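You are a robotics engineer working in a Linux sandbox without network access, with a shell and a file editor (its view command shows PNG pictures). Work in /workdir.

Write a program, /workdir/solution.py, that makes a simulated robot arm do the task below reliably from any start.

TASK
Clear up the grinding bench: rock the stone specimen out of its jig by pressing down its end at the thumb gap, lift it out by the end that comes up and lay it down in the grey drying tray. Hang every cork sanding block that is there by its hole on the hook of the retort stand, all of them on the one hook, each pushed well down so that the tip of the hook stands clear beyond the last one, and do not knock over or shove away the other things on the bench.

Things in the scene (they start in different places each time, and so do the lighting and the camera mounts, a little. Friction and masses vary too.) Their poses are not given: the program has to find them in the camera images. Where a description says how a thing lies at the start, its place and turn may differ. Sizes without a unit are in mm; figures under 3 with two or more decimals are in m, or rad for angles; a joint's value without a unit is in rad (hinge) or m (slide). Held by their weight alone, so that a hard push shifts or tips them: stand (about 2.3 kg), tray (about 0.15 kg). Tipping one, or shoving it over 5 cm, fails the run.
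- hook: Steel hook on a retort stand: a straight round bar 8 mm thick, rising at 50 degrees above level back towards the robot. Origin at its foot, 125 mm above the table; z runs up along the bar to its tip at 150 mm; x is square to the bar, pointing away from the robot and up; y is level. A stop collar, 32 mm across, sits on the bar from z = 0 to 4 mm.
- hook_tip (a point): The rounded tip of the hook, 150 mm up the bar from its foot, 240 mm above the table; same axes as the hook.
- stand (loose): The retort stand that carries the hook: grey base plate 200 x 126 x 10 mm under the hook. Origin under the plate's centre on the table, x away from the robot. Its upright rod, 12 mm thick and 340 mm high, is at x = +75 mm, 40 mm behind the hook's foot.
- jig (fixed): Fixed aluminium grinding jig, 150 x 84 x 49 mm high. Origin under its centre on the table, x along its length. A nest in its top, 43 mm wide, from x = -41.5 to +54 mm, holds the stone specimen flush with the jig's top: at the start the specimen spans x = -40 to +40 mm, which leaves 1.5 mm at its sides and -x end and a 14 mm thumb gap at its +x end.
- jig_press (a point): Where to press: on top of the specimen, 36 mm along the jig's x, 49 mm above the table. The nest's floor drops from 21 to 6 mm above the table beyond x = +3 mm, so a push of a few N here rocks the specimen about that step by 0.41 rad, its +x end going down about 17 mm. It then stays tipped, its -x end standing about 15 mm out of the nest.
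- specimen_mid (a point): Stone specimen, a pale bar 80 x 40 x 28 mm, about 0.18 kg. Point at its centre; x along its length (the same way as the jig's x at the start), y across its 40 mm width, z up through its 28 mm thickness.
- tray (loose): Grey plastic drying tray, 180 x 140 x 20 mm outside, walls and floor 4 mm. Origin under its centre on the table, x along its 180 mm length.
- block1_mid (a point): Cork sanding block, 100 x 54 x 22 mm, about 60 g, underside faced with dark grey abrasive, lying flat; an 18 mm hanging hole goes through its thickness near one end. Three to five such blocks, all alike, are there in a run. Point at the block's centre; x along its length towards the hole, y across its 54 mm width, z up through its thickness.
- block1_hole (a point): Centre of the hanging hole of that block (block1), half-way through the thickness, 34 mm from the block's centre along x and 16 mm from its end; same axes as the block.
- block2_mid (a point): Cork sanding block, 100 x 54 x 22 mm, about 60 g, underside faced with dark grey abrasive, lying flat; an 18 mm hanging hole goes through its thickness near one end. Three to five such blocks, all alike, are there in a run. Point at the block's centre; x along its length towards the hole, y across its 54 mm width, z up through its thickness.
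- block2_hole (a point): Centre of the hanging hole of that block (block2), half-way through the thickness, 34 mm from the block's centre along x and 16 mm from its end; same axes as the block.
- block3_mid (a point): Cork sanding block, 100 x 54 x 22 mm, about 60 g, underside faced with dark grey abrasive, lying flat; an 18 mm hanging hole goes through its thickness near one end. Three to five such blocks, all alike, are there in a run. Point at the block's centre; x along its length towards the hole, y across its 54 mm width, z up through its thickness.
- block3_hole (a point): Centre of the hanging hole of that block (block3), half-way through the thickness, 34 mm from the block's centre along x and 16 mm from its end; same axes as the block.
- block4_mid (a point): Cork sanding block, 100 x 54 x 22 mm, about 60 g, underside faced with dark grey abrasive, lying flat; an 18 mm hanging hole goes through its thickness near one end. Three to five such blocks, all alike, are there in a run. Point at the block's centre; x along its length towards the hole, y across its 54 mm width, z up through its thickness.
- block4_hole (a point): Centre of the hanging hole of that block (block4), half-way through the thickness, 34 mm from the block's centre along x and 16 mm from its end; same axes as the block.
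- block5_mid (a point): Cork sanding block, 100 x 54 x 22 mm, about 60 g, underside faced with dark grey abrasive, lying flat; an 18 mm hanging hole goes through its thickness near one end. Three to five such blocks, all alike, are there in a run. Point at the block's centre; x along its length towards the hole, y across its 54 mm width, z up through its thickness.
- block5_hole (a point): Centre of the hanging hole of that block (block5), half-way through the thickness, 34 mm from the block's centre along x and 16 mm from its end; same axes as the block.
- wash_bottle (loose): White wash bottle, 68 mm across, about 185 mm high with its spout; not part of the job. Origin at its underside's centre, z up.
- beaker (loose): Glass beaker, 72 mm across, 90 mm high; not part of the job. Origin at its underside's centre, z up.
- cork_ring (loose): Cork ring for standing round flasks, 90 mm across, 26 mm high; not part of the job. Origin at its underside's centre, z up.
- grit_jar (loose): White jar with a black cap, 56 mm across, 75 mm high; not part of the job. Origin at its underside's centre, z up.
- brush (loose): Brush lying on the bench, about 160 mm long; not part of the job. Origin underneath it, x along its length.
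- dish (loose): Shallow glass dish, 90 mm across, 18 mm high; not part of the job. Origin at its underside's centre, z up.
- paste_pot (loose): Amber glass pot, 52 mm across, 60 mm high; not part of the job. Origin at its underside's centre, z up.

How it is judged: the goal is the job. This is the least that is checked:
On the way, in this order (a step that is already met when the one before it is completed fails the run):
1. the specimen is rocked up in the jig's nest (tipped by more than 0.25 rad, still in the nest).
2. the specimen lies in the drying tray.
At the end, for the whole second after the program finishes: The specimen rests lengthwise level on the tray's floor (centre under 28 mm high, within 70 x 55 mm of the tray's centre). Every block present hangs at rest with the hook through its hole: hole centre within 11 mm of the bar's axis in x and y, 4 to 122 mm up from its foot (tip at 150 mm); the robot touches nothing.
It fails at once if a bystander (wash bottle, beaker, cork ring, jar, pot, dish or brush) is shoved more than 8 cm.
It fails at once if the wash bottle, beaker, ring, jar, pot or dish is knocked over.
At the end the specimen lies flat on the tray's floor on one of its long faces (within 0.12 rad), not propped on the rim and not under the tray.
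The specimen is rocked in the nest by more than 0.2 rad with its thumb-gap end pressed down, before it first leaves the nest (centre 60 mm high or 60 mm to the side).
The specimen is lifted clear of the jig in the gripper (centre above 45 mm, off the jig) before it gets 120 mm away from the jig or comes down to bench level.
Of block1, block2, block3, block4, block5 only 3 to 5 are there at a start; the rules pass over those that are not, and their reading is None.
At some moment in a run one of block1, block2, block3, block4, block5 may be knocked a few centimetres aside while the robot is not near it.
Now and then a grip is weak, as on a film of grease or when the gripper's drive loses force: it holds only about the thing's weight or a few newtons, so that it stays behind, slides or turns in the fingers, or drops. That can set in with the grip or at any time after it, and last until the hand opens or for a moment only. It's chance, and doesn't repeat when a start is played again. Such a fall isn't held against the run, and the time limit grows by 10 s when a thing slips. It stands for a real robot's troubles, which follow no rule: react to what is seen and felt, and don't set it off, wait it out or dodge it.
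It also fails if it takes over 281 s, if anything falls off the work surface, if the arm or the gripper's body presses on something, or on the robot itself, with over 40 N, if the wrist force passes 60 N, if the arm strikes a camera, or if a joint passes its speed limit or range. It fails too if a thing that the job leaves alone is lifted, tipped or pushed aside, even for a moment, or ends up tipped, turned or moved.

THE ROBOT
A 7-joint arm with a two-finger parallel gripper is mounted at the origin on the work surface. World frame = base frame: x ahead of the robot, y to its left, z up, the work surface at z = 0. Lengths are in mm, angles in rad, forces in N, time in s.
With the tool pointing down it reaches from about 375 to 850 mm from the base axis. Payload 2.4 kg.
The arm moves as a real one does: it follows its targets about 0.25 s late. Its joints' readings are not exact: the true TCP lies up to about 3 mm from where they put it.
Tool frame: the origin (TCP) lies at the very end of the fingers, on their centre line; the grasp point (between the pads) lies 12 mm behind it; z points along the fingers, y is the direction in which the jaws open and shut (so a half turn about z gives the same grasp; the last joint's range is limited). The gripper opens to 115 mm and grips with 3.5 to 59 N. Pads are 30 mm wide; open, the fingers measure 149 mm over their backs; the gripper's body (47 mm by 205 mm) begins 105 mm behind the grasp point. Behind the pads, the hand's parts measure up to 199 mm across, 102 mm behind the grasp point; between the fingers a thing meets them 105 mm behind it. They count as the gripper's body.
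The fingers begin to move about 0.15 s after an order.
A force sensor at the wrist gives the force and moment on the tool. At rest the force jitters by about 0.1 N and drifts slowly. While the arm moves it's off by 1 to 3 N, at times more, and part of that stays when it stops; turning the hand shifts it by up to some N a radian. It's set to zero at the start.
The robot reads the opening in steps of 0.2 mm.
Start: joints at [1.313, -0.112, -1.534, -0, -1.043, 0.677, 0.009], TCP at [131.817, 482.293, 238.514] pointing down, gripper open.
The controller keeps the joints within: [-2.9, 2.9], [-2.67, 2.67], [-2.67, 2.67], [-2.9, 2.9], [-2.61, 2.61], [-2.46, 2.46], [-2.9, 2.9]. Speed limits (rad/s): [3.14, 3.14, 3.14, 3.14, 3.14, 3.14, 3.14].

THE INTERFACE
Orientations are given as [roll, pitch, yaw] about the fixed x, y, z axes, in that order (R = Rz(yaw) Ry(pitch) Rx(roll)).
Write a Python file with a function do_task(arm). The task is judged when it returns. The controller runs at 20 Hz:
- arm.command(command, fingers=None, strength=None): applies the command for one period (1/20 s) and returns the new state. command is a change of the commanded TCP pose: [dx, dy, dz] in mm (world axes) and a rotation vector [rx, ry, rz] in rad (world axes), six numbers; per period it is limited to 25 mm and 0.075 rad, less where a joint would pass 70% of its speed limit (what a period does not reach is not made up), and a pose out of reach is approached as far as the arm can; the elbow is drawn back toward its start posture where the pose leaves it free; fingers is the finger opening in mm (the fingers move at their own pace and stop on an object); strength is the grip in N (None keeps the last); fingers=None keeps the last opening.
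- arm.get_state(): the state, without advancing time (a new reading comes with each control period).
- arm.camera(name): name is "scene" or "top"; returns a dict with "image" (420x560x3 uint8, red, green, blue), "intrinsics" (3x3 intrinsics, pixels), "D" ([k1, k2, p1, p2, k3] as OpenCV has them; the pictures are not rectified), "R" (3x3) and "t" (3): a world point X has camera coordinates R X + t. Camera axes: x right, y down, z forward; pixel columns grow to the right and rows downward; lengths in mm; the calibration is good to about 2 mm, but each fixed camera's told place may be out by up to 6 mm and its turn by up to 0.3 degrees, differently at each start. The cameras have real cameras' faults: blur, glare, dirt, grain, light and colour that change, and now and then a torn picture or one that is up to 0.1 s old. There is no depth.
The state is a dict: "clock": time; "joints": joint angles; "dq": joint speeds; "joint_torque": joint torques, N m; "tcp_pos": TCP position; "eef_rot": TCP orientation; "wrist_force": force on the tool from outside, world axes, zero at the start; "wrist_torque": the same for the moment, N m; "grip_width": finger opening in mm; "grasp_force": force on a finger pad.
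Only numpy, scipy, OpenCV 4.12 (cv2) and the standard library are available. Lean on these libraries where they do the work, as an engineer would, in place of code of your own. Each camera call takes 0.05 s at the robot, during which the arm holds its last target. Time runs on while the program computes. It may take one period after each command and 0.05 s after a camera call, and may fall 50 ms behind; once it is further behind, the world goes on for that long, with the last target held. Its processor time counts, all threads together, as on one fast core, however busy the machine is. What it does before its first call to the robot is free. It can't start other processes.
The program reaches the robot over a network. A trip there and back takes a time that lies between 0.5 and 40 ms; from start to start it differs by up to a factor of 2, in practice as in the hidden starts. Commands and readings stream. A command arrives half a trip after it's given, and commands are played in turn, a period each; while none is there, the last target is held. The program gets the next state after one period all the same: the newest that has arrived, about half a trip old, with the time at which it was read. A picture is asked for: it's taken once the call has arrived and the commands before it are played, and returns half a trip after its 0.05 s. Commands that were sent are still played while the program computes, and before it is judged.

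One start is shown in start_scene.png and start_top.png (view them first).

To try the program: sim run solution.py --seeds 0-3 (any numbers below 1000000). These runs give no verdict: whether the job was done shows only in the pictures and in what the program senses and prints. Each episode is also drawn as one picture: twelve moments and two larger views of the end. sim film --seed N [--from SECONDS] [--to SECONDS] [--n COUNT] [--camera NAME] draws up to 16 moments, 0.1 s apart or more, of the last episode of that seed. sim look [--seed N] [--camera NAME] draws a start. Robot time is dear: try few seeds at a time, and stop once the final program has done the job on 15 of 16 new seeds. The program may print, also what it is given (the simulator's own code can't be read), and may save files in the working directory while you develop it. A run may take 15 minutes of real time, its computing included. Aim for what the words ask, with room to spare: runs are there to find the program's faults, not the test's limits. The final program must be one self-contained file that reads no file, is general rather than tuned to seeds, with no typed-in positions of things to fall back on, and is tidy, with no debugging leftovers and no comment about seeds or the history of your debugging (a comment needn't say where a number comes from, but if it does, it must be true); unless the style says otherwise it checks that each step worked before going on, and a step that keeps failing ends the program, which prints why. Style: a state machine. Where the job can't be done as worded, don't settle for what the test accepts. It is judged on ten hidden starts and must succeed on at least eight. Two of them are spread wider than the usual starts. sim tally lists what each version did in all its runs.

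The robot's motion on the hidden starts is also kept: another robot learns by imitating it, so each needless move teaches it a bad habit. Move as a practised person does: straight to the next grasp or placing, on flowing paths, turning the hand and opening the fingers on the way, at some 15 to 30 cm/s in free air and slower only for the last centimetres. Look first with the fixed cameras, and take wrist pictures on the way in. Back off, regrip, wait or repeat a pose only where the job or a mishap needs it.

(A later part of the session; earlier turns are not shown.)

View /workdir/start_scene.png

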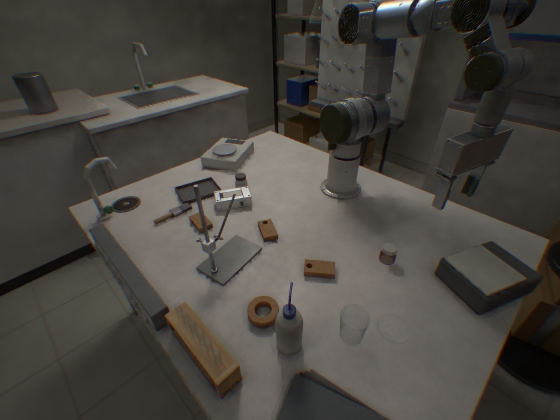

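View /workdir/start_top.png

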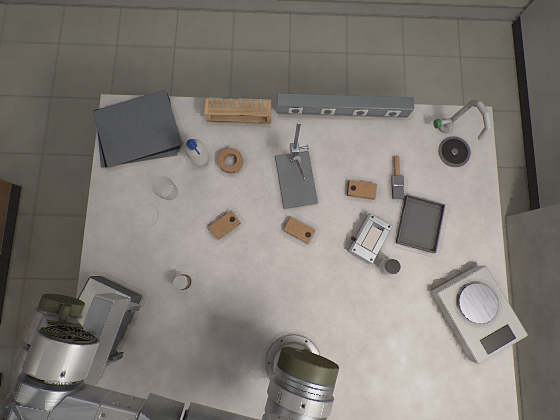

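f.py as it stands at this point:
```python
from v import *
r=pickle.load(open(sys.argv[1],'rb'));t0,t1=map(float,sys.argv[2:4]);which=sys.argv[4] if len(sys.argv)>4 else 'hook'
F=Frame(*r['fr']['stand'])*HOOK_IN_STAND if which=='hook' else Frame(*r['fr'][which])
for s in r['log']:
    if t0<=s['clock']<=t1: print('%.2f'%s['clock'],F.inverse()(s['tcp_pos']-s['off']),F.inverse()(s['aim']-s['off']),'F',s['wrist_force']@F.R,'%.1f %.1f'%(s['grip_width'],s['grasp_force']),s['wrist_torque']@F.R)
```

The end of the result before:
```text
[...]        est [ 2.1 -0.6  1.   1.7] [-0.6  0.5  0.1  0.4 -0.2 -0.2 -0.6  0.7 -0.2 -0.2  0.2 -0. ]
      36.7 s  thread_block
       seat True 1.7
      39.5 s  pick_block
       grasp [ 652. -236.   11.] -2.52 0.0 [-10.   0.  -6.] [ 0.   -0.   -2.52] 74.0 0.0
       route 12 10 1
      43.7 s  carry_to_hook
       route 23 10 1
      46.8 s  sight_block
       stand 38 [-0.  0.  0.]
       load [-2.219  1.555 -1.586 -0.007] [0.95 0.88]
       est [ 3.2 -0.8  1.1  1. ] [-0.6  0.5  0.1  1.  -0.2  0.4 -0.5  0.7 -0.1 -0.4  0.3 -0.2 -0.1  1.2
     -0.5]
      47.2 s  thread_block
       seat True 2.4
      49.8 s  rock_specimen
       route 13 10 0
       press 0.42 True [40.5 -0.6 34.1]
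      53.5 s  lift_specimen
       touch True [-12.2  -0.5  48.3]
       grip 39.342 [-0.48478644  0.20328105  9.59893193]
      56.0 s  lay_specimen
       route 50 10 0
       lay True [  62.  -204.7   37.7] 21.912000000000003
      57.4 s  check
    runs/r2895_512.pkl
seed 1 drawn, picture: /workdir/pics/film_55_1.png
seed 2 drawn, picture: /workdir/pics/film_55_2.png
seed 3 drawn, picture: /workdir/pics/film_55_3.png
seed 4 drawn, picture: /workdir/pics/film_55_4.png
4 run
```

View /workdir/pics/film_55_2.png

View /workdir/pics/film_55_4.png

View /workdir/pics/film_55_3.png

```bash
cd /workdir; python3 f.py runs/r2895_512.pkl 52.4 58 jig; python3 f.py runs/r3129_644.pkl 49.5 53 jig
```

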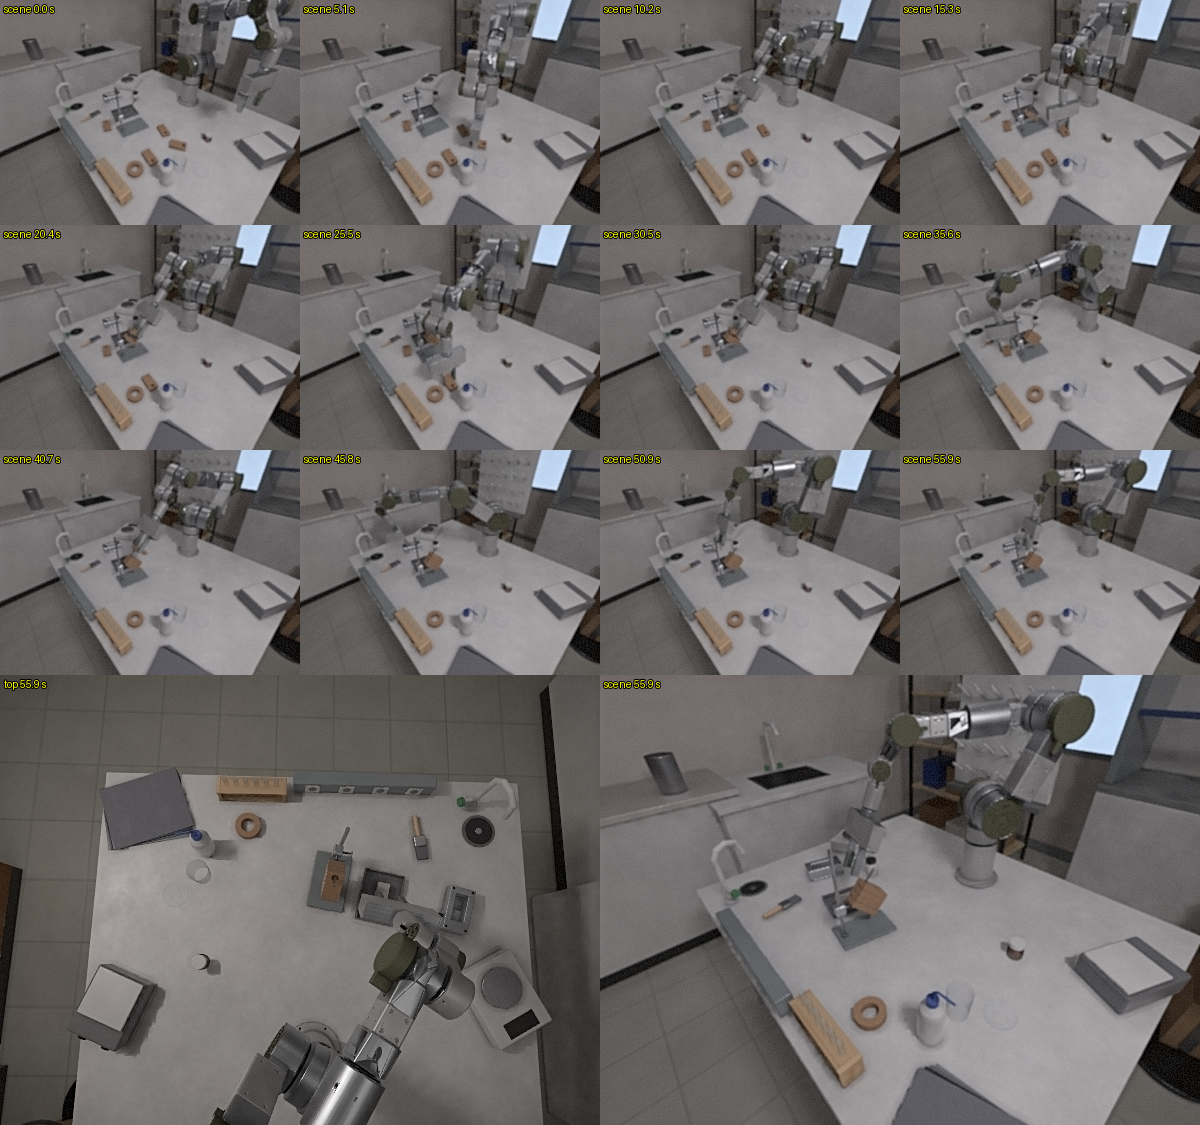

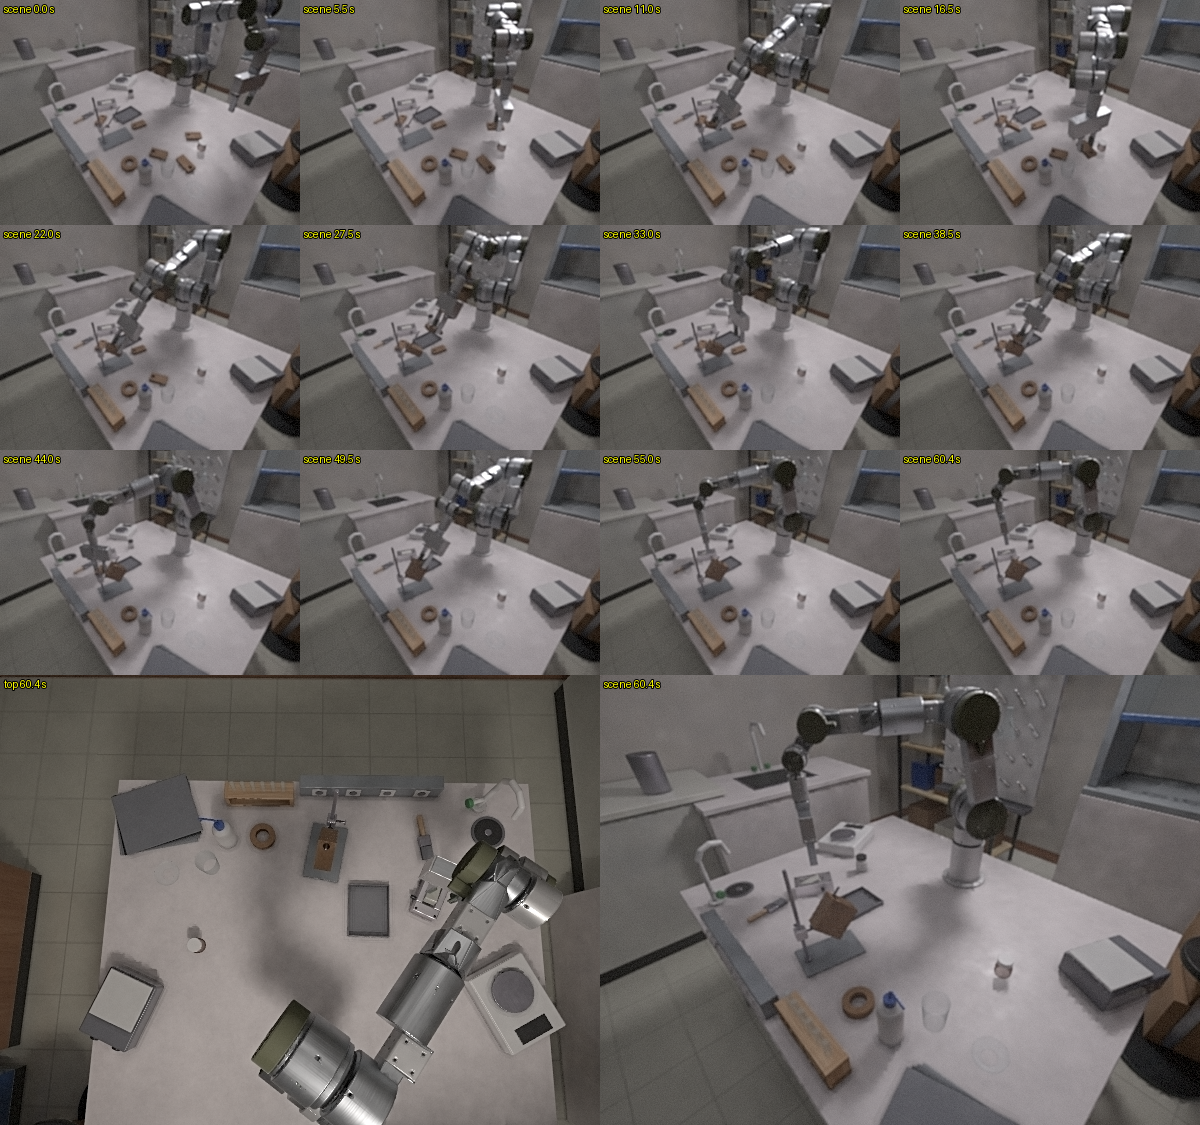

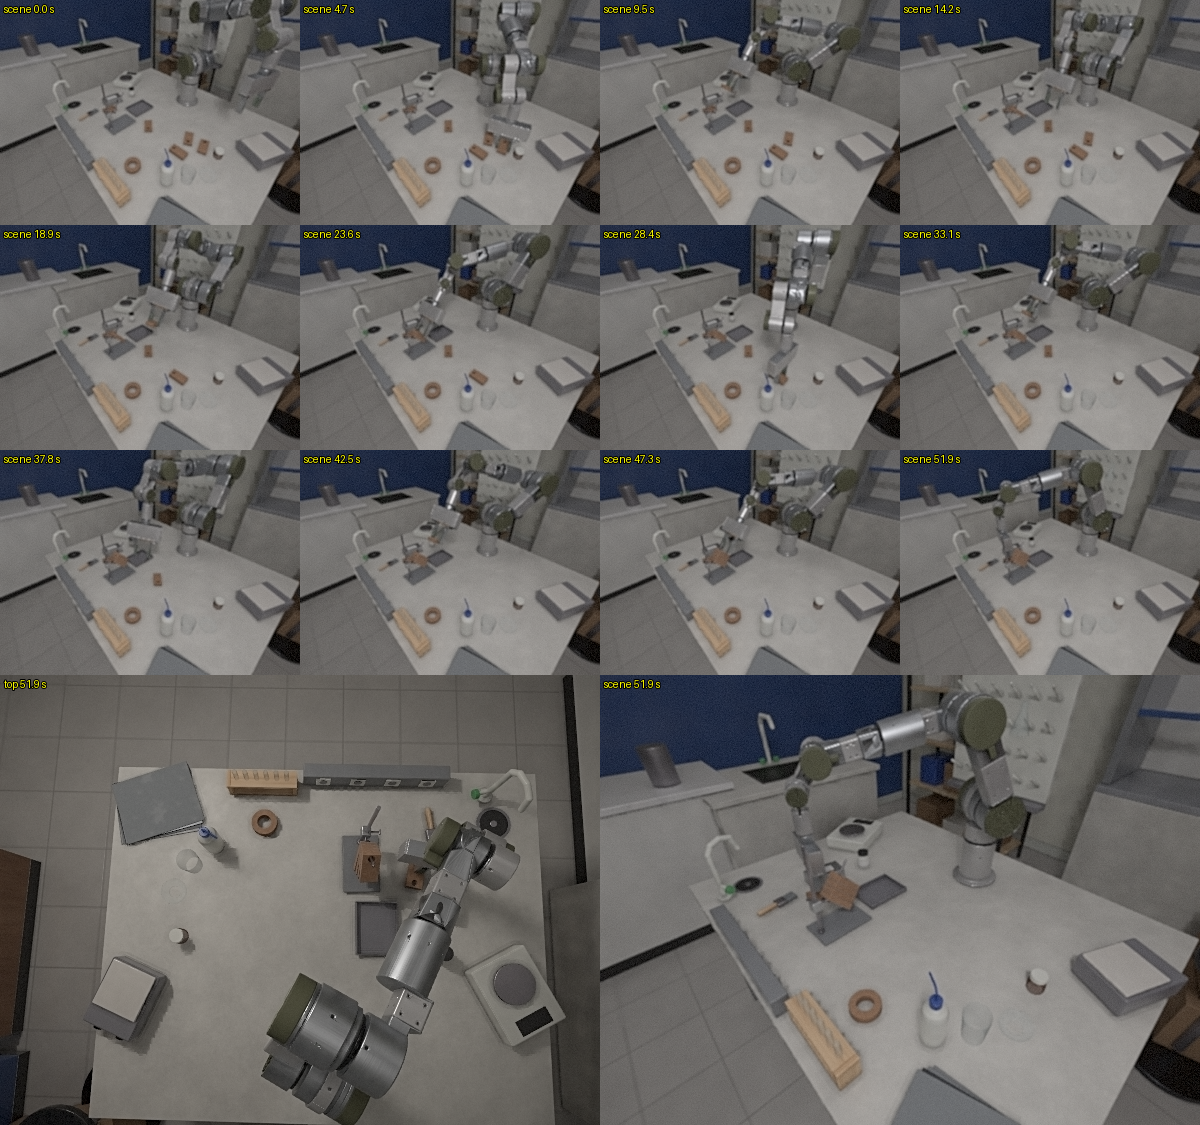

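```text
52.40 [19.18  2.08 68.59] [20.   -0.   54.46] F [0.11 3.53 0.09] 0.5 0.0 [ 0.06 -0.47  0.  ]
52.45 [20.11  1.43 66.35] [20.48 -0.   53.33] F [-0.05  3.58  0.51] 0.5 0.0 [ 0.06 -0.5  -0.02]
52.50 [20.63  0.99 63.84] [21.01 -0.   52.21] F [-0.22  3.8   0.28] 0.5 0.0 [ 0.06 -0.5  -0.01]
52.55 [20.6   0.74 61.29] [21.6  -0.   51.11] F [-0.16  3.22  0.17] 0.5 0.0 [ 0.06 -0.5  -0.03]
52.60 [20.48  0.56 58.88] [22.21 -0.   50.03] F [-0.25  3.58 -0.24] 0.5 0.0 [ 0.08 -0.47 -0.  ]
52.65 [20.6   0.42 56.8 ] [22.83 -0.   48.94] F [0.26 3.46 0.22] 0.5 0.0 [ 0.08 -0.48 -0.02]
52.70 [21.01  0.27 55.01] [23.45 -0.   47.86] F [0.35 3.73 0.04] 0.5 0.0 [ 0.07 -0.49 -0.01]
52.75 [21.43  0.16 53.29] [24.07 -0.   46.77] F [0.2  3.29 0.89] 0.5 0.3 [ 0.09 -0.49 -0.02]
52.80 [22.    0.09 51.4 ] [24.69 -0.   45.69] F [0.93 3.46 1.13] 0.5 0.3 [ 0.07 -0.59 -0.03]
52.85 [22.25  0.09 49.47] [25.29  0.   44.61] F [0.92 3.51 1.72] 0.5 0.7 [ 0.11 -0.61 -0.02]
52.90 [22.79  0.02 47.48] [25.85 -0.   43.56] F [1.37 3.64 0.6 ] 0.5 0.5 [ 0.03 -0.65  0.02]
52.95 [23.28 -0.   45.76] [26.35 -0.   42.55] F [1.53 3.67 0.34] 0.5 0.4 [ 0.08 -0.69 -0.  ]
53.00 [23.58 -0.12 44.7 ] [26.78 -0.   41.59] F [1.26 3.9  0.69] 0.5 0.4 [ 0.05 -0.65  0.  ]
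53.05 [23.91 -0.21 44.14] [27.13 -0.   40.66] F [0.31 3.47 0.71] 0.5 0.2 [ 0.06 -0.56  0.01]
53.10 [24.35 -0.22 43.58] [27.42 -0.   39.78] F [0.17 3.75 0.77] 0.5 0.1 [ 0.06 -0.51 -0.01]
53.15 [25.11 -0.24 42.81] [27.63 -0.   38.94] F [0.26 3.66 0.55] 0.5 0.1 [ 0.07 -0.55 -0.01]
53.20 [25.78 -0.35 42.01] [27.8  -0.   38.14] F [0.41 3.51 0.75] 0.5 0.2 [ 0.08 -0.56  0.  ]
53.25 [26.23 -0.46 41.21] [27.92 -0.   37.4 ] F [0.19 3.8  0.48] 0.5 0.1 [ 0.08 -0.55  0.01]
53.30 [26.56 -0.52 40.42] [28.03 -0.   36.74] F [1.05 3.67 2.22] 0.5 1.5 [-0.   -0.62  0.03]
53.35 [26.7  -0.54 40.34] [28.12 -0.   36.2 ] F [0.34 3.62 3.26] 0.5 1.3 [ 0.08 -0.27  0.01]
53.40 [26.77 -0.54 40.26] [28.2  -0.   35.77] F [0.44 3.53 6.99] 0.5 3.2 [0.09 0.04 0.  ]
53.45 [26.8  -0.56 40.23] [26.77 -0.54 40.26] F [-0.04  4.    8.08] 0.5 3.4 [0.16 0.25 0.  ]
53.50 [26.81 -0.56 40.21] [26.77 -0.54 40.55] F [ 0.12  3.78 10.35] 0.5 4.5 [0.18 0.44 0.  ]
53.55 [26.82 -0.55 40.21] [26.77 -0.54 41.41] F [0.22 3.7  9.34] 0.5 4.1 [0.14 0.35 0.  ]
53.60 [26.81 -0.55 40.21] [26.77 -0.54 43.12] F [0.42 3.93 9.16] 0.5 4.1 [0.16 0.28 0.  ]
53.65 [26.79 -0.55 40.23] [26.77 -0.54 45.69] F [0.59 3.88 8.55] 0.5 3.8 [0.15 0.15 0.  ]
53.70 [26.77 -0.55 40.24] [26.77 -0.54 49.12] F [0.87 3.51 8.18] 0.5 3.7 [0.07 0.02 0.01]
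53.75 [26.75 -0.54 40.26] [26.72 -0.54 53.36] F [1.2  3.41 7.11] 0.5 3.4 [ 0.06 -0.18  0.04]
53.80 [26.71 -0.52 40.32] [26.32 -0.53 58.16] F [1.76 3.59 5.05] 0.5 2.5 [ 0.01 -0.45  0.03]
53.85 [26.61 -0.46 40.54] [25.27 -0.52 62.97] F [1.6  3.3  0.87] 0.5 0.6 [ 0.02 -0.75  0.02]
53.90 [25.51 -0.21 41.85] [23.33 -0.49 67.29] F [-0.73  3.5  -0.26] 0.5 0.0 [ 0.08 -0.45 -0.02]
53.95 [25.81 -0.21 45.13] [20.48 -0.46 70.84] F [ 1.41  4.14 -1.86] 0.5 0.0 [ 0.06 -0.64 -0.02]
54.00 [25.62 -0.34 51.22] [16.74 -0.41 73.61] F [0.55 4.1  0.57] 0.5 0.0 [ 0.11 -0.45 -0.02]
54.05 [26.1  -0.83 57.19] [12.1  -0.35 75.61] F [0.9  3.06 0.98] 1.8 0.0 [ 0.12 -0.5  -0.02]
54.10 [25.91 -1.7  61.85] [12.1  -0.35 75.61] F [1.4  2.46 0.83] 6.3 0.0 [ 0.07 -0.53 -0.02]
54.15 [23.94 -2.15 66.13] [ 6.82 -0.28 76.72] F [ 0.25  3.53 -0.02] 12.0 0.0 [ 0.09 -0.43  0.  ]
54.20 [22.05 -2.45 70.22] [ 6.82 -0.28 76.72] F [ 0.33  3.71 -0.25] 17.9 0.0 [ 0.08 -0.38 -0.02]
54.25 [20.43 -2.6  73.64] [ 1.49 -0.21 77.  ] F [0.9  4.49 0.61] 24.1 0.0 [ 0.08 -0.36 -0.01]
54.30 [18.43 -2.59 76.14] [ 1.49 -0.21 77.  ] F [0.57 3.99 0.59] 30.2 0.0 [ 0.08 -0.33 -0.01]
54.35 [15.95 -2.54 77.86] [-3.29 -0.14 76.48] F [-0.27  4.26 -0.01] 36.4 0.0 [ 0.08 -0.32 -0.  ]
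54.40 [13.38 -2.57 79.03] [-7.17 -0.09 75.3 ] F [0.38 2.97 0.98] 42.7 0.0 [ 0.1  -0.26 -0.01]
54.45 [11.01 -2.59 79.42] [-10.15  -0.05  73.47] F [0.26 3.24 0.73] 48.8 0.0 [ 0.07 -0.31  0.02]
54.50 [ 7.69 -2.51 79.66] [-12.23  -0.02  70.99] F [ 0.32  3.17 -0.57] 54.9 0.0 [ 0.08 -0.22  0.  ]
54.55 [ 4.12 -2.57 80.26] [-13.41  -0.01  67.91] F [-0.6   3.71 -0.08] 59.6 0.0 [ 0.08 -0.14  0.03]
54.60 [ 1.03 -2.74 80.88] [-13.9   -0.    64.56] F [-1.08  3.61 -0.5 ] 61.1 0.0 [ 0.07 -0.1   0.02]
54.65 [-1.69 -2.8  80.85] [-14.    -0.    61.28] F [-1.56  3.33  0.83] 61.8 0.0 [ 0.08 -0.03  0.02]
54.70 [-4.24 -2.72 79.7 ] [-14.    -0.    58.39] F [-1.51  4.2   0.33] 61.9 0.0 [0.09 0.01 0.03]
54.75 [-6.5  -2.56 77.48] [-14.    -0.    55.96] F [-1.83  4.31  0.22] 61.9 0.0 [0.09 0.02 0.03]
54.80 [-8.31 -2.41 74.56] [-14.    -0.    53.98] F [-0.99  3.5  -0.34] 61.9 0.0 [0.07 0.03 0.03]
54.85 [-9.84 -2.25 71.34] [-14.    -0.    52.47] F [-1.61  3.41 -0.  ] 61.9 0.0 [0.07 0.03 0.02]
54.90 [-10.98  -2.06  68.13] [-14.    -0.    51.34] F [-2.09  3.19 -0.37] 61.9 0.0 [0.06 0.06 0.04]
54.95 [-11.4   -1.7   64.84] [-14.    -0.    50.46] F [-1.16  3.25  0.2 ] 61.9 0.0 [0.06 0.01 0.05]
55.00 [-12.15  -1.22  61.32] [-14.    -0.    49.66] F [-0.38  3.65 -0.28] 61.9 0.0 [0.07 0.02 0.05]
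55.05 [-13.26  -0.77  57.95] [-14.    -0.    48.86] F [-0.77  4.06 -1.6 ] 61.9 0.0 [0.08 0.03 0.04]
55.10 [-14.08  -0.47  55.48] [-14.    -0.    48.06] F [-0.71  3.82 -0.97] 61.9 0.0 [0.07 0.05 0.04]
55.15 [-14.    -0.41  54.18] [-14.    -0.    47.26] F [-0.58  3.75 -0.98] 61.9 0.0 [0.07 0.03 0.04]
55.20 [-13.44  -0.44  53.42] [-14.    -0.    46.49] F [-0.19  3.57 -0.66] 61.9 0.0 [ 0.07 -0.    0.05]
55.25 [-13.23  -0.42  52.66] [-14.   -0.   45.8] F [-0.6   3.63 -0.75] 61.9 0.0 [0.08 0.02 0.04]
55.30 [-13.2   -0.38  51.9 ] [-14.    -0.    45.22] F [-0.83  3.87 -0.45] 61.9 0.0 [0.07 0.02 0.04]
55.35 [-13.08  -0.35  51.29] [-14.    -0.    44.76] F [-1.01  3.67 -0.21] 61.9 0.0 [0.06 0.04 0.04]
55.40 [-12.76  -0.38  50.58] [-14.   -0.   44.4] F [-0.56  3.62 -0.05] 61.9 0.0 [0.07 0.   0.05]
55.45 [-12.83  -0.34  49.44] [-14.    -0.    44.17] F [-0.87  3.48 -0.67] 61.9 0.0 [0.06 0.02 0.04]
55.50 [-13.15  -0.28  48.2 ] [-14.    -0.    44.05] F [-1.88  5.27 21.74] 61.9 13.6 [-0.52  0.2   0.08]
55.55 [-12.15  -0.46  48.35] [-13.15  -0.28  48.2 ] F [0.41 3.14 0.47] 61.9 0.3 [ 0.01 -0.04  0.07]
55.60 [-12.18  -0.47  48.23] [-13.15  -0.28  49.2 ] F [-1.66  4.79 10.83] 61.9 5.8 [-0.18  0.25  0.02]
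55.65 [-12.16  -0.48  48.2 ] [-13.15  -0.28  49.2 ] F [-2.19  5.47 17.26] 61.9 9.5 [-0.34  0.47 -0.01]
55.70 [-12.17  -0.48  48.24] [-13.15  -0.28  49.2 ] F [-1.83  4.91 12.94] 61.9 7.0 [-0.19  0.4  -0.  ]
55.75 [-12.16  -0.48  48.26] [-13.15  -0.28  49.2 ] F [-1.73  4.62  9.03] 61.9 4.8 [-0.1   0.42 -0.02]
55.80 [-12.17  -1.11  48.22] [-13.15  -0.28  49.2 ] F [-2.22  0.45  7.53] 60.6 3.7 [-1.05  0.41  0.01]
55.85 [-11.99  -2.17  48.22] [-13.15  -0.28  49.2 ] F [-1.51 -0.72 10.2 ] 56.1 5.6 [-0.92  0.28  0.05]
55.90 [-11.84  -2.35  48.25] [-13.15  -0.28  49.2 ] F [-1.11 -0.47  8.99] 50.6 4.6 [-1.08  0.22  0.06]
55.95 [-11.75  -2.1   48.25] [-13.15  -0.28  49.2 ] F [-0.73 -0.02  9.36] 44.7 4.8 [-1.15  0.16  0.07]
56.00 [-11.77  -2.28  48.26] [-13.15  -0.28  49.2 ] F [-0.71 -0.87  9.34] 39.3 56.9 [-0.73  0.1   0.04]
56.05 [-11.78  -2.27  48.25] [-13.15  -0.28  49.2 ] F [-0.53 -0.02  9.6 ] 39.3 55.9 [-1.02  0.09  0.06]
56.10 [-11.78  -2.26  48.26] [-13.15  -0.28  49.3 ] F [-0.38 -0.77  9.56] 39.3 55.8 [-1.13  0.08  0.04]
56.15 [-11.79  -2.26  48.25] [-13.15  -0.28  49.62] F [-0.09 -0.11  9.53] 39.3 56.0 [-1.04  0.03  0.06]
56.20 [-11.9   -1.34  48.27] [-13.15  -0.28  50.27] F [0.05 2.43 8.6 ] 39.8 17.3 [-0.45 -0.01  0.04]
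56.25 [-11.96  -0.72  48.29] [-13.15  -0.28  51.23] F [0.26 4.27 9.03] 40.0 8.5 [-0.14 -0.06  0.06]
56.30 [-12.27  -1.02  48.29] [-13.15  -0.28  52.52] F [-0.31  4.07  8.47] 40.0 6.8 [-0.09 -0.03  0.05]
56.35 [-12.56  -1.1   48.3 ] [-13.15  -0.28  54.12] F [0.01 3.27 7.07] 40.0 5.3 [-0.21 -0.06  0.08]
56.40 [-12.9   -0.92  48.3 ] [-13.15  -0.28  56.05] F [0.22 3.28 5.98] 40.0 4.8 [-0.26 -0.04  0.06]
56.45 [-13.35  -0.88  48.31] [-13.15  -0.28  58.2 ] F [0.17 3.21 4.36] 40.0 4.6 [-0.18 -0.05  0.05]
56.50 [-13.88  -0.83  48.33] [-13.15  -0.28  60.46] F [-0.06  3.02  2.37] 40.0 4.3 [-0.16 -0.05  0.04]
56.55 [-14.7   -0.51  48.37] [-13.15  -0.28  62.87] F [-0.17  3.07 -0.52] 40.0 4.4 [-0.02 -0.11  0.02]
56.60 [-15.45  -0.29  48.85] [-13.15  -0.28  65.56] F [-0.25  3.38 -1.84] 40.0 5.2 [ 0.04 -0.02  0.05]
56.65 [-15.83  -0.3   50.77] [-13.15  -0.28  68.64] F [-0.85  3.28 -1.36] 39.8 5.3 [0.07 0.04 0.04]
56.70 [-15.41  -0.37  53.97] [-13.15  -0.28  72.11] F [-0.74  3.5  -1.62] 39.7 5.3 [0.07 0.06 0.06]
56.75 [-14.37  -0.56  57.68] [-13.15  -0.28  75.97] F [-0.49  3.13 -1.16] 34.4 0.1 [0.02 0.04 0.04]
56.80 [-13.48  -0.74  61.5 ] [-14.37  -0.56  57.68] F [-0.11  3.25 -0.03] 21.9 0.0 [0.05 0.   0.04]
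56.85 [-13.04  -0.81  65.12] [-14.37  -0.56  57.68] F [-0.64  3.71 -0.21] 9.8 0.0 [0.08 0.06 0.03]
56.90 [-11.71  -1.05  67.61] [-14.37  -0.56  57.68] F [-0.65  3.51  1.49] 3.3 0.0 [0.07 0.03 0.05]
56.95 [-11.47  -1.05  67.18] [-14.37  -0.56  57.68] F [0.64 3.66 0.17] 1.2 0.0 [ 0.05 -0.14  0.05]
57.00 [-14.17  -0.56  65.25] [-14.37  -0.56  57.68] F [-2.5   3.68 -1.8 ] 2.3 0.0 [0.1  0.19 0.04]
57.05 [-13.49  -0.73  65.2 ] [-14.37  -0.56  57.68] F [-1.    2.82 -1.24] 6.6 0.0 [0.08 0.06 0.06]
57.10 [-11.55  -1.06  66.04] [-14.37  -0.56  57.68] F [-0.47  3.42  0.39] 12.3 0.0 [ 0.04 -0.02  0.05]
57.15 [-11.16  -1.1   65.35] [-14.37  -0.56  57.68] F [-0.64  3.42  0.58] 18.3 0.0 [ 0.08 -0.02  0.05]
57.20 [-12.48  -0.93  63.35] [-14.37  -0.56  57.68] F [-0.96  3.52 -0.03] 24.4 0.0 [0.07 0.06 0.03]
57.25 [-13.7   -0.68  61.35] [-14.37  -0.56  57.68] F [-1.06  4.03 -0.38] 30.5 0.0 [0.1  0.05 0.04]
57.30 [-14.19  -0.52  60.03] [-14.37  -0.56  57.68] F [-0.84  3.44 -0.68] 36.9 0.0 [0.08 0.03 0.03]
57.35 [-14.27  -0.53  59.34] [-14.37  -0.56  57.68] F [-0.87  3.49 -0.88] 43.0 0.0 [0.08 0.01 0.05]
57.40 [-14.19  -0.6   58.98] [-14.37  -0.56  57.68] F [-0.51  3.62 -0.6 ] 49.1 0.0 [0.07 0.03 0.04]
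57.45 [-14.13  -0.58  58.71] [-14.37  -0.56  57.9 ] F [-0.72  3.58 -0.62] 53.6 0.0 [0.07 0.03 0.05]
57.50 [-14.09  -0.55  58.48] [-14.37  -0.56  58.54] F [-0.33  3.66 -0.36] 55.1 0.0 [0.07 0.03 0.03]
57.55 [-14.05  -0.6   58.31] [-14.37  -0.56  60.16] F [-0.71  3.62 -0.76] 55.8 0.0 [0.06 0.02 0.03]
57.60 [-14.01  -0.63  58.24] [-14.37  -0.56  63.18] F [-0.55  3.37 -0.54] 55.9 0.0 [0.07 0.02 0.05]
57.65 [-14.02  -0.59  58.28] [-14.37  -0.56  68.04] F [-0.65  3.61 -0.61] 55.9 0.0 [0.08 0.04 0.03]
57.70 [-13.93  -0.59  58.34] [-14.37  -0.56  74.83] F [-0.31  3.76 -0.21] 55.9 0.0 [ 0.06 -0.02  0.04]
57.75 [-14.64  -0.5   58.27] [-14.37  -0.56  83.54] F [-0.16  3.63 -0.23] 55.9 0.0 [ 0.07 -0.01  0.05]
57.80 [-16.21  -0.17  58.15] [-14.37  -0.56  93.46] F [ 0.24  3.82 -1.4 ] 55.9 0.0 [ 0.05 -0.02  0.03]
57.85 [-18.63   0.33  59.81] [-14.37  -0.56 103.73] F [-0.3   3.69 -2.74] 55.9 0.0 [0.06 0.07 0.04]
57.90 [-19.57   0.45  65.13] [-14.37  -0.56 113.16] F [-1.31  3.26 -2.55] 55.9 0.0 [0.07 0.13 0.03]
57.95 [-17.72   0.11  73.72] [-14.37  -0.56 121.18] F [ 0.36  3.23 -1.43] 55.9 0.0 [0.08 0.06 0.04]
58.00 [-15.29  -0.33  83.94] [-14.37  -0.56 127.36] F [-0.    3.32 -0.49] 55.9 0.0 [ 0.08 -0.01  0.05]
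49.50 [80.38 97.95  9.3 ] [80.08 97.98  5.  ] F [-0.   -1.24 -0.24] 67.2 0.0 [-0.07  0.01  0.02]
49.55 [80.37 97.94  8.37] [80.08 97.98  5.  ] F [ 0.16 -1.36 -0.27] 67.2 0.0 [-0.05  0.03  0.01]
49.60 [80.4  97.92  7.74] [80.08 97.98  5.  ] F [ 0.04 -1.53 -0.54] 67.2 0.0 [-0.06  0.01  0.01]
49.65 [80.46 97.9   7.32] [80.08 97.98  5.  ] F [ 0.45 -1.58 -0.22] 65.7 0.0 [-0.06  0.01  0.  ]
49.70 [80.51 97.87  7.05] [80.08 97.98  5.  ] F [-0.04 -1.51 -0.4 ] 61.3 0.0 [-0.07  0.01  0.02]
49.75 [80.59 97.89  6.87] [80.08 97.98  5.  ] F [ 0.42 -1.26 -0.37] 55.8 0.0 [-0.03  0.    0.01]
49.80 [80.62 97.87  6.83] [80.08 97.98  5.  ] F [-0.21 -1.45  0.57] 53.1 45.0 [-0.03  0.07  0.03]
49.85 [80.63 97.85  6.83] [80.08 97.98  5.  ] F [-0.27 -1.28  1.17] 53.1 45.0 [ 0.02  0.09 -0.01]
49.90 [80.71 97.79  6.82] [80.08 97.98  5.21] F [-0.41 -1.45  1.61] 53.1 45.0 [0.02 0.12 0.02]
49.95 [80.9  97.7   6.71] [80.08 97.98  5.86] F [ 0.61 -1.72  0.26] 53.1 25.3 [-0.07  0.05  0.01]
50.00 [80.95 97.71  6.38] [80.08 97.98  7.48] F [ 0.46 -1.49 -0.39] 53.8 4.6 [-0.05 -0.01  0.01]
50.05 [80.86 97.72  6.27] [80.08 97.98 10.5 ] F [ 0.25 -1.66 -0.63] 53.9 2.8 [-0.07  0.02  0.01]
50.10 [80.87 97.73  6.34] [80.08 97.98 15.36] F [ 0.22 -1.58 -0.65] 53.9 2.7 [-0.05  0.03  0.02]
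50.15 [80.93 97.7   6.39] [80.08 97.98 22.14] F [ 0.18 -1.61 -0.29] 53.9 2.7 [-0.06  0.04  0.01]
50.20 [80.84 97.73  6.38] [80.08 97.98 30.86] F [ 0.96 -1.88 -0.23] 53.9 2.6 [-0.09 -0.09  0.01]
50.25 [79.58 98.24  6.48] [80.08 97.98 41.29] F [ 0.61 -2.04 -1.08] 53.9 2.6 [-0.12 -0.14  0.  ]
50.30 [76.42 99.55  8.12] [80.08 97.98 53.21] F [-0.52 -1.25 -2.89] 53.9 2.6 [-0.05  0.07  0.02]
50.35 [ 74.88 100.19  13.19] [80.08 97.98 66.1 ] F [-2.22 -0.6  -3.1 ] 53.9 2.6 [-0.02  0.13  0.  ]
50.40 [76.25 99.62 21.79] [80.08 97.98 79.5 ] F [-0.27 -2.27 -1.63] 51.3 0.0 [-0.05  0.05  0.01]
50.45 [78.65 98.64 32.83] [79.94 98.1  92.59] F [ 0.48 -2.59 -0.  ] 39.0 0.0 [-0.07 -0.02 -0.  ]
50.50 [80.37 97.94 44.92] [78.65 98.64 32.83] F [-0.35 -1.91 -0.09] 26.6 0.0 [-0.06 -0.03  0.  ]
50.55 [81.32 97.55 57.2 ] [78.65 98.64 32.83] F [-0.57 -1.04  0.55] 14.1 0.0 [-0.03  0.07  0.03]
50.60 [83.55 96.56 68.01] [78.65 98.64 32.83] F [-0.98 -0.74  2.75] 5.0 0.0 [-0.04  0.11 -0.  ]
```

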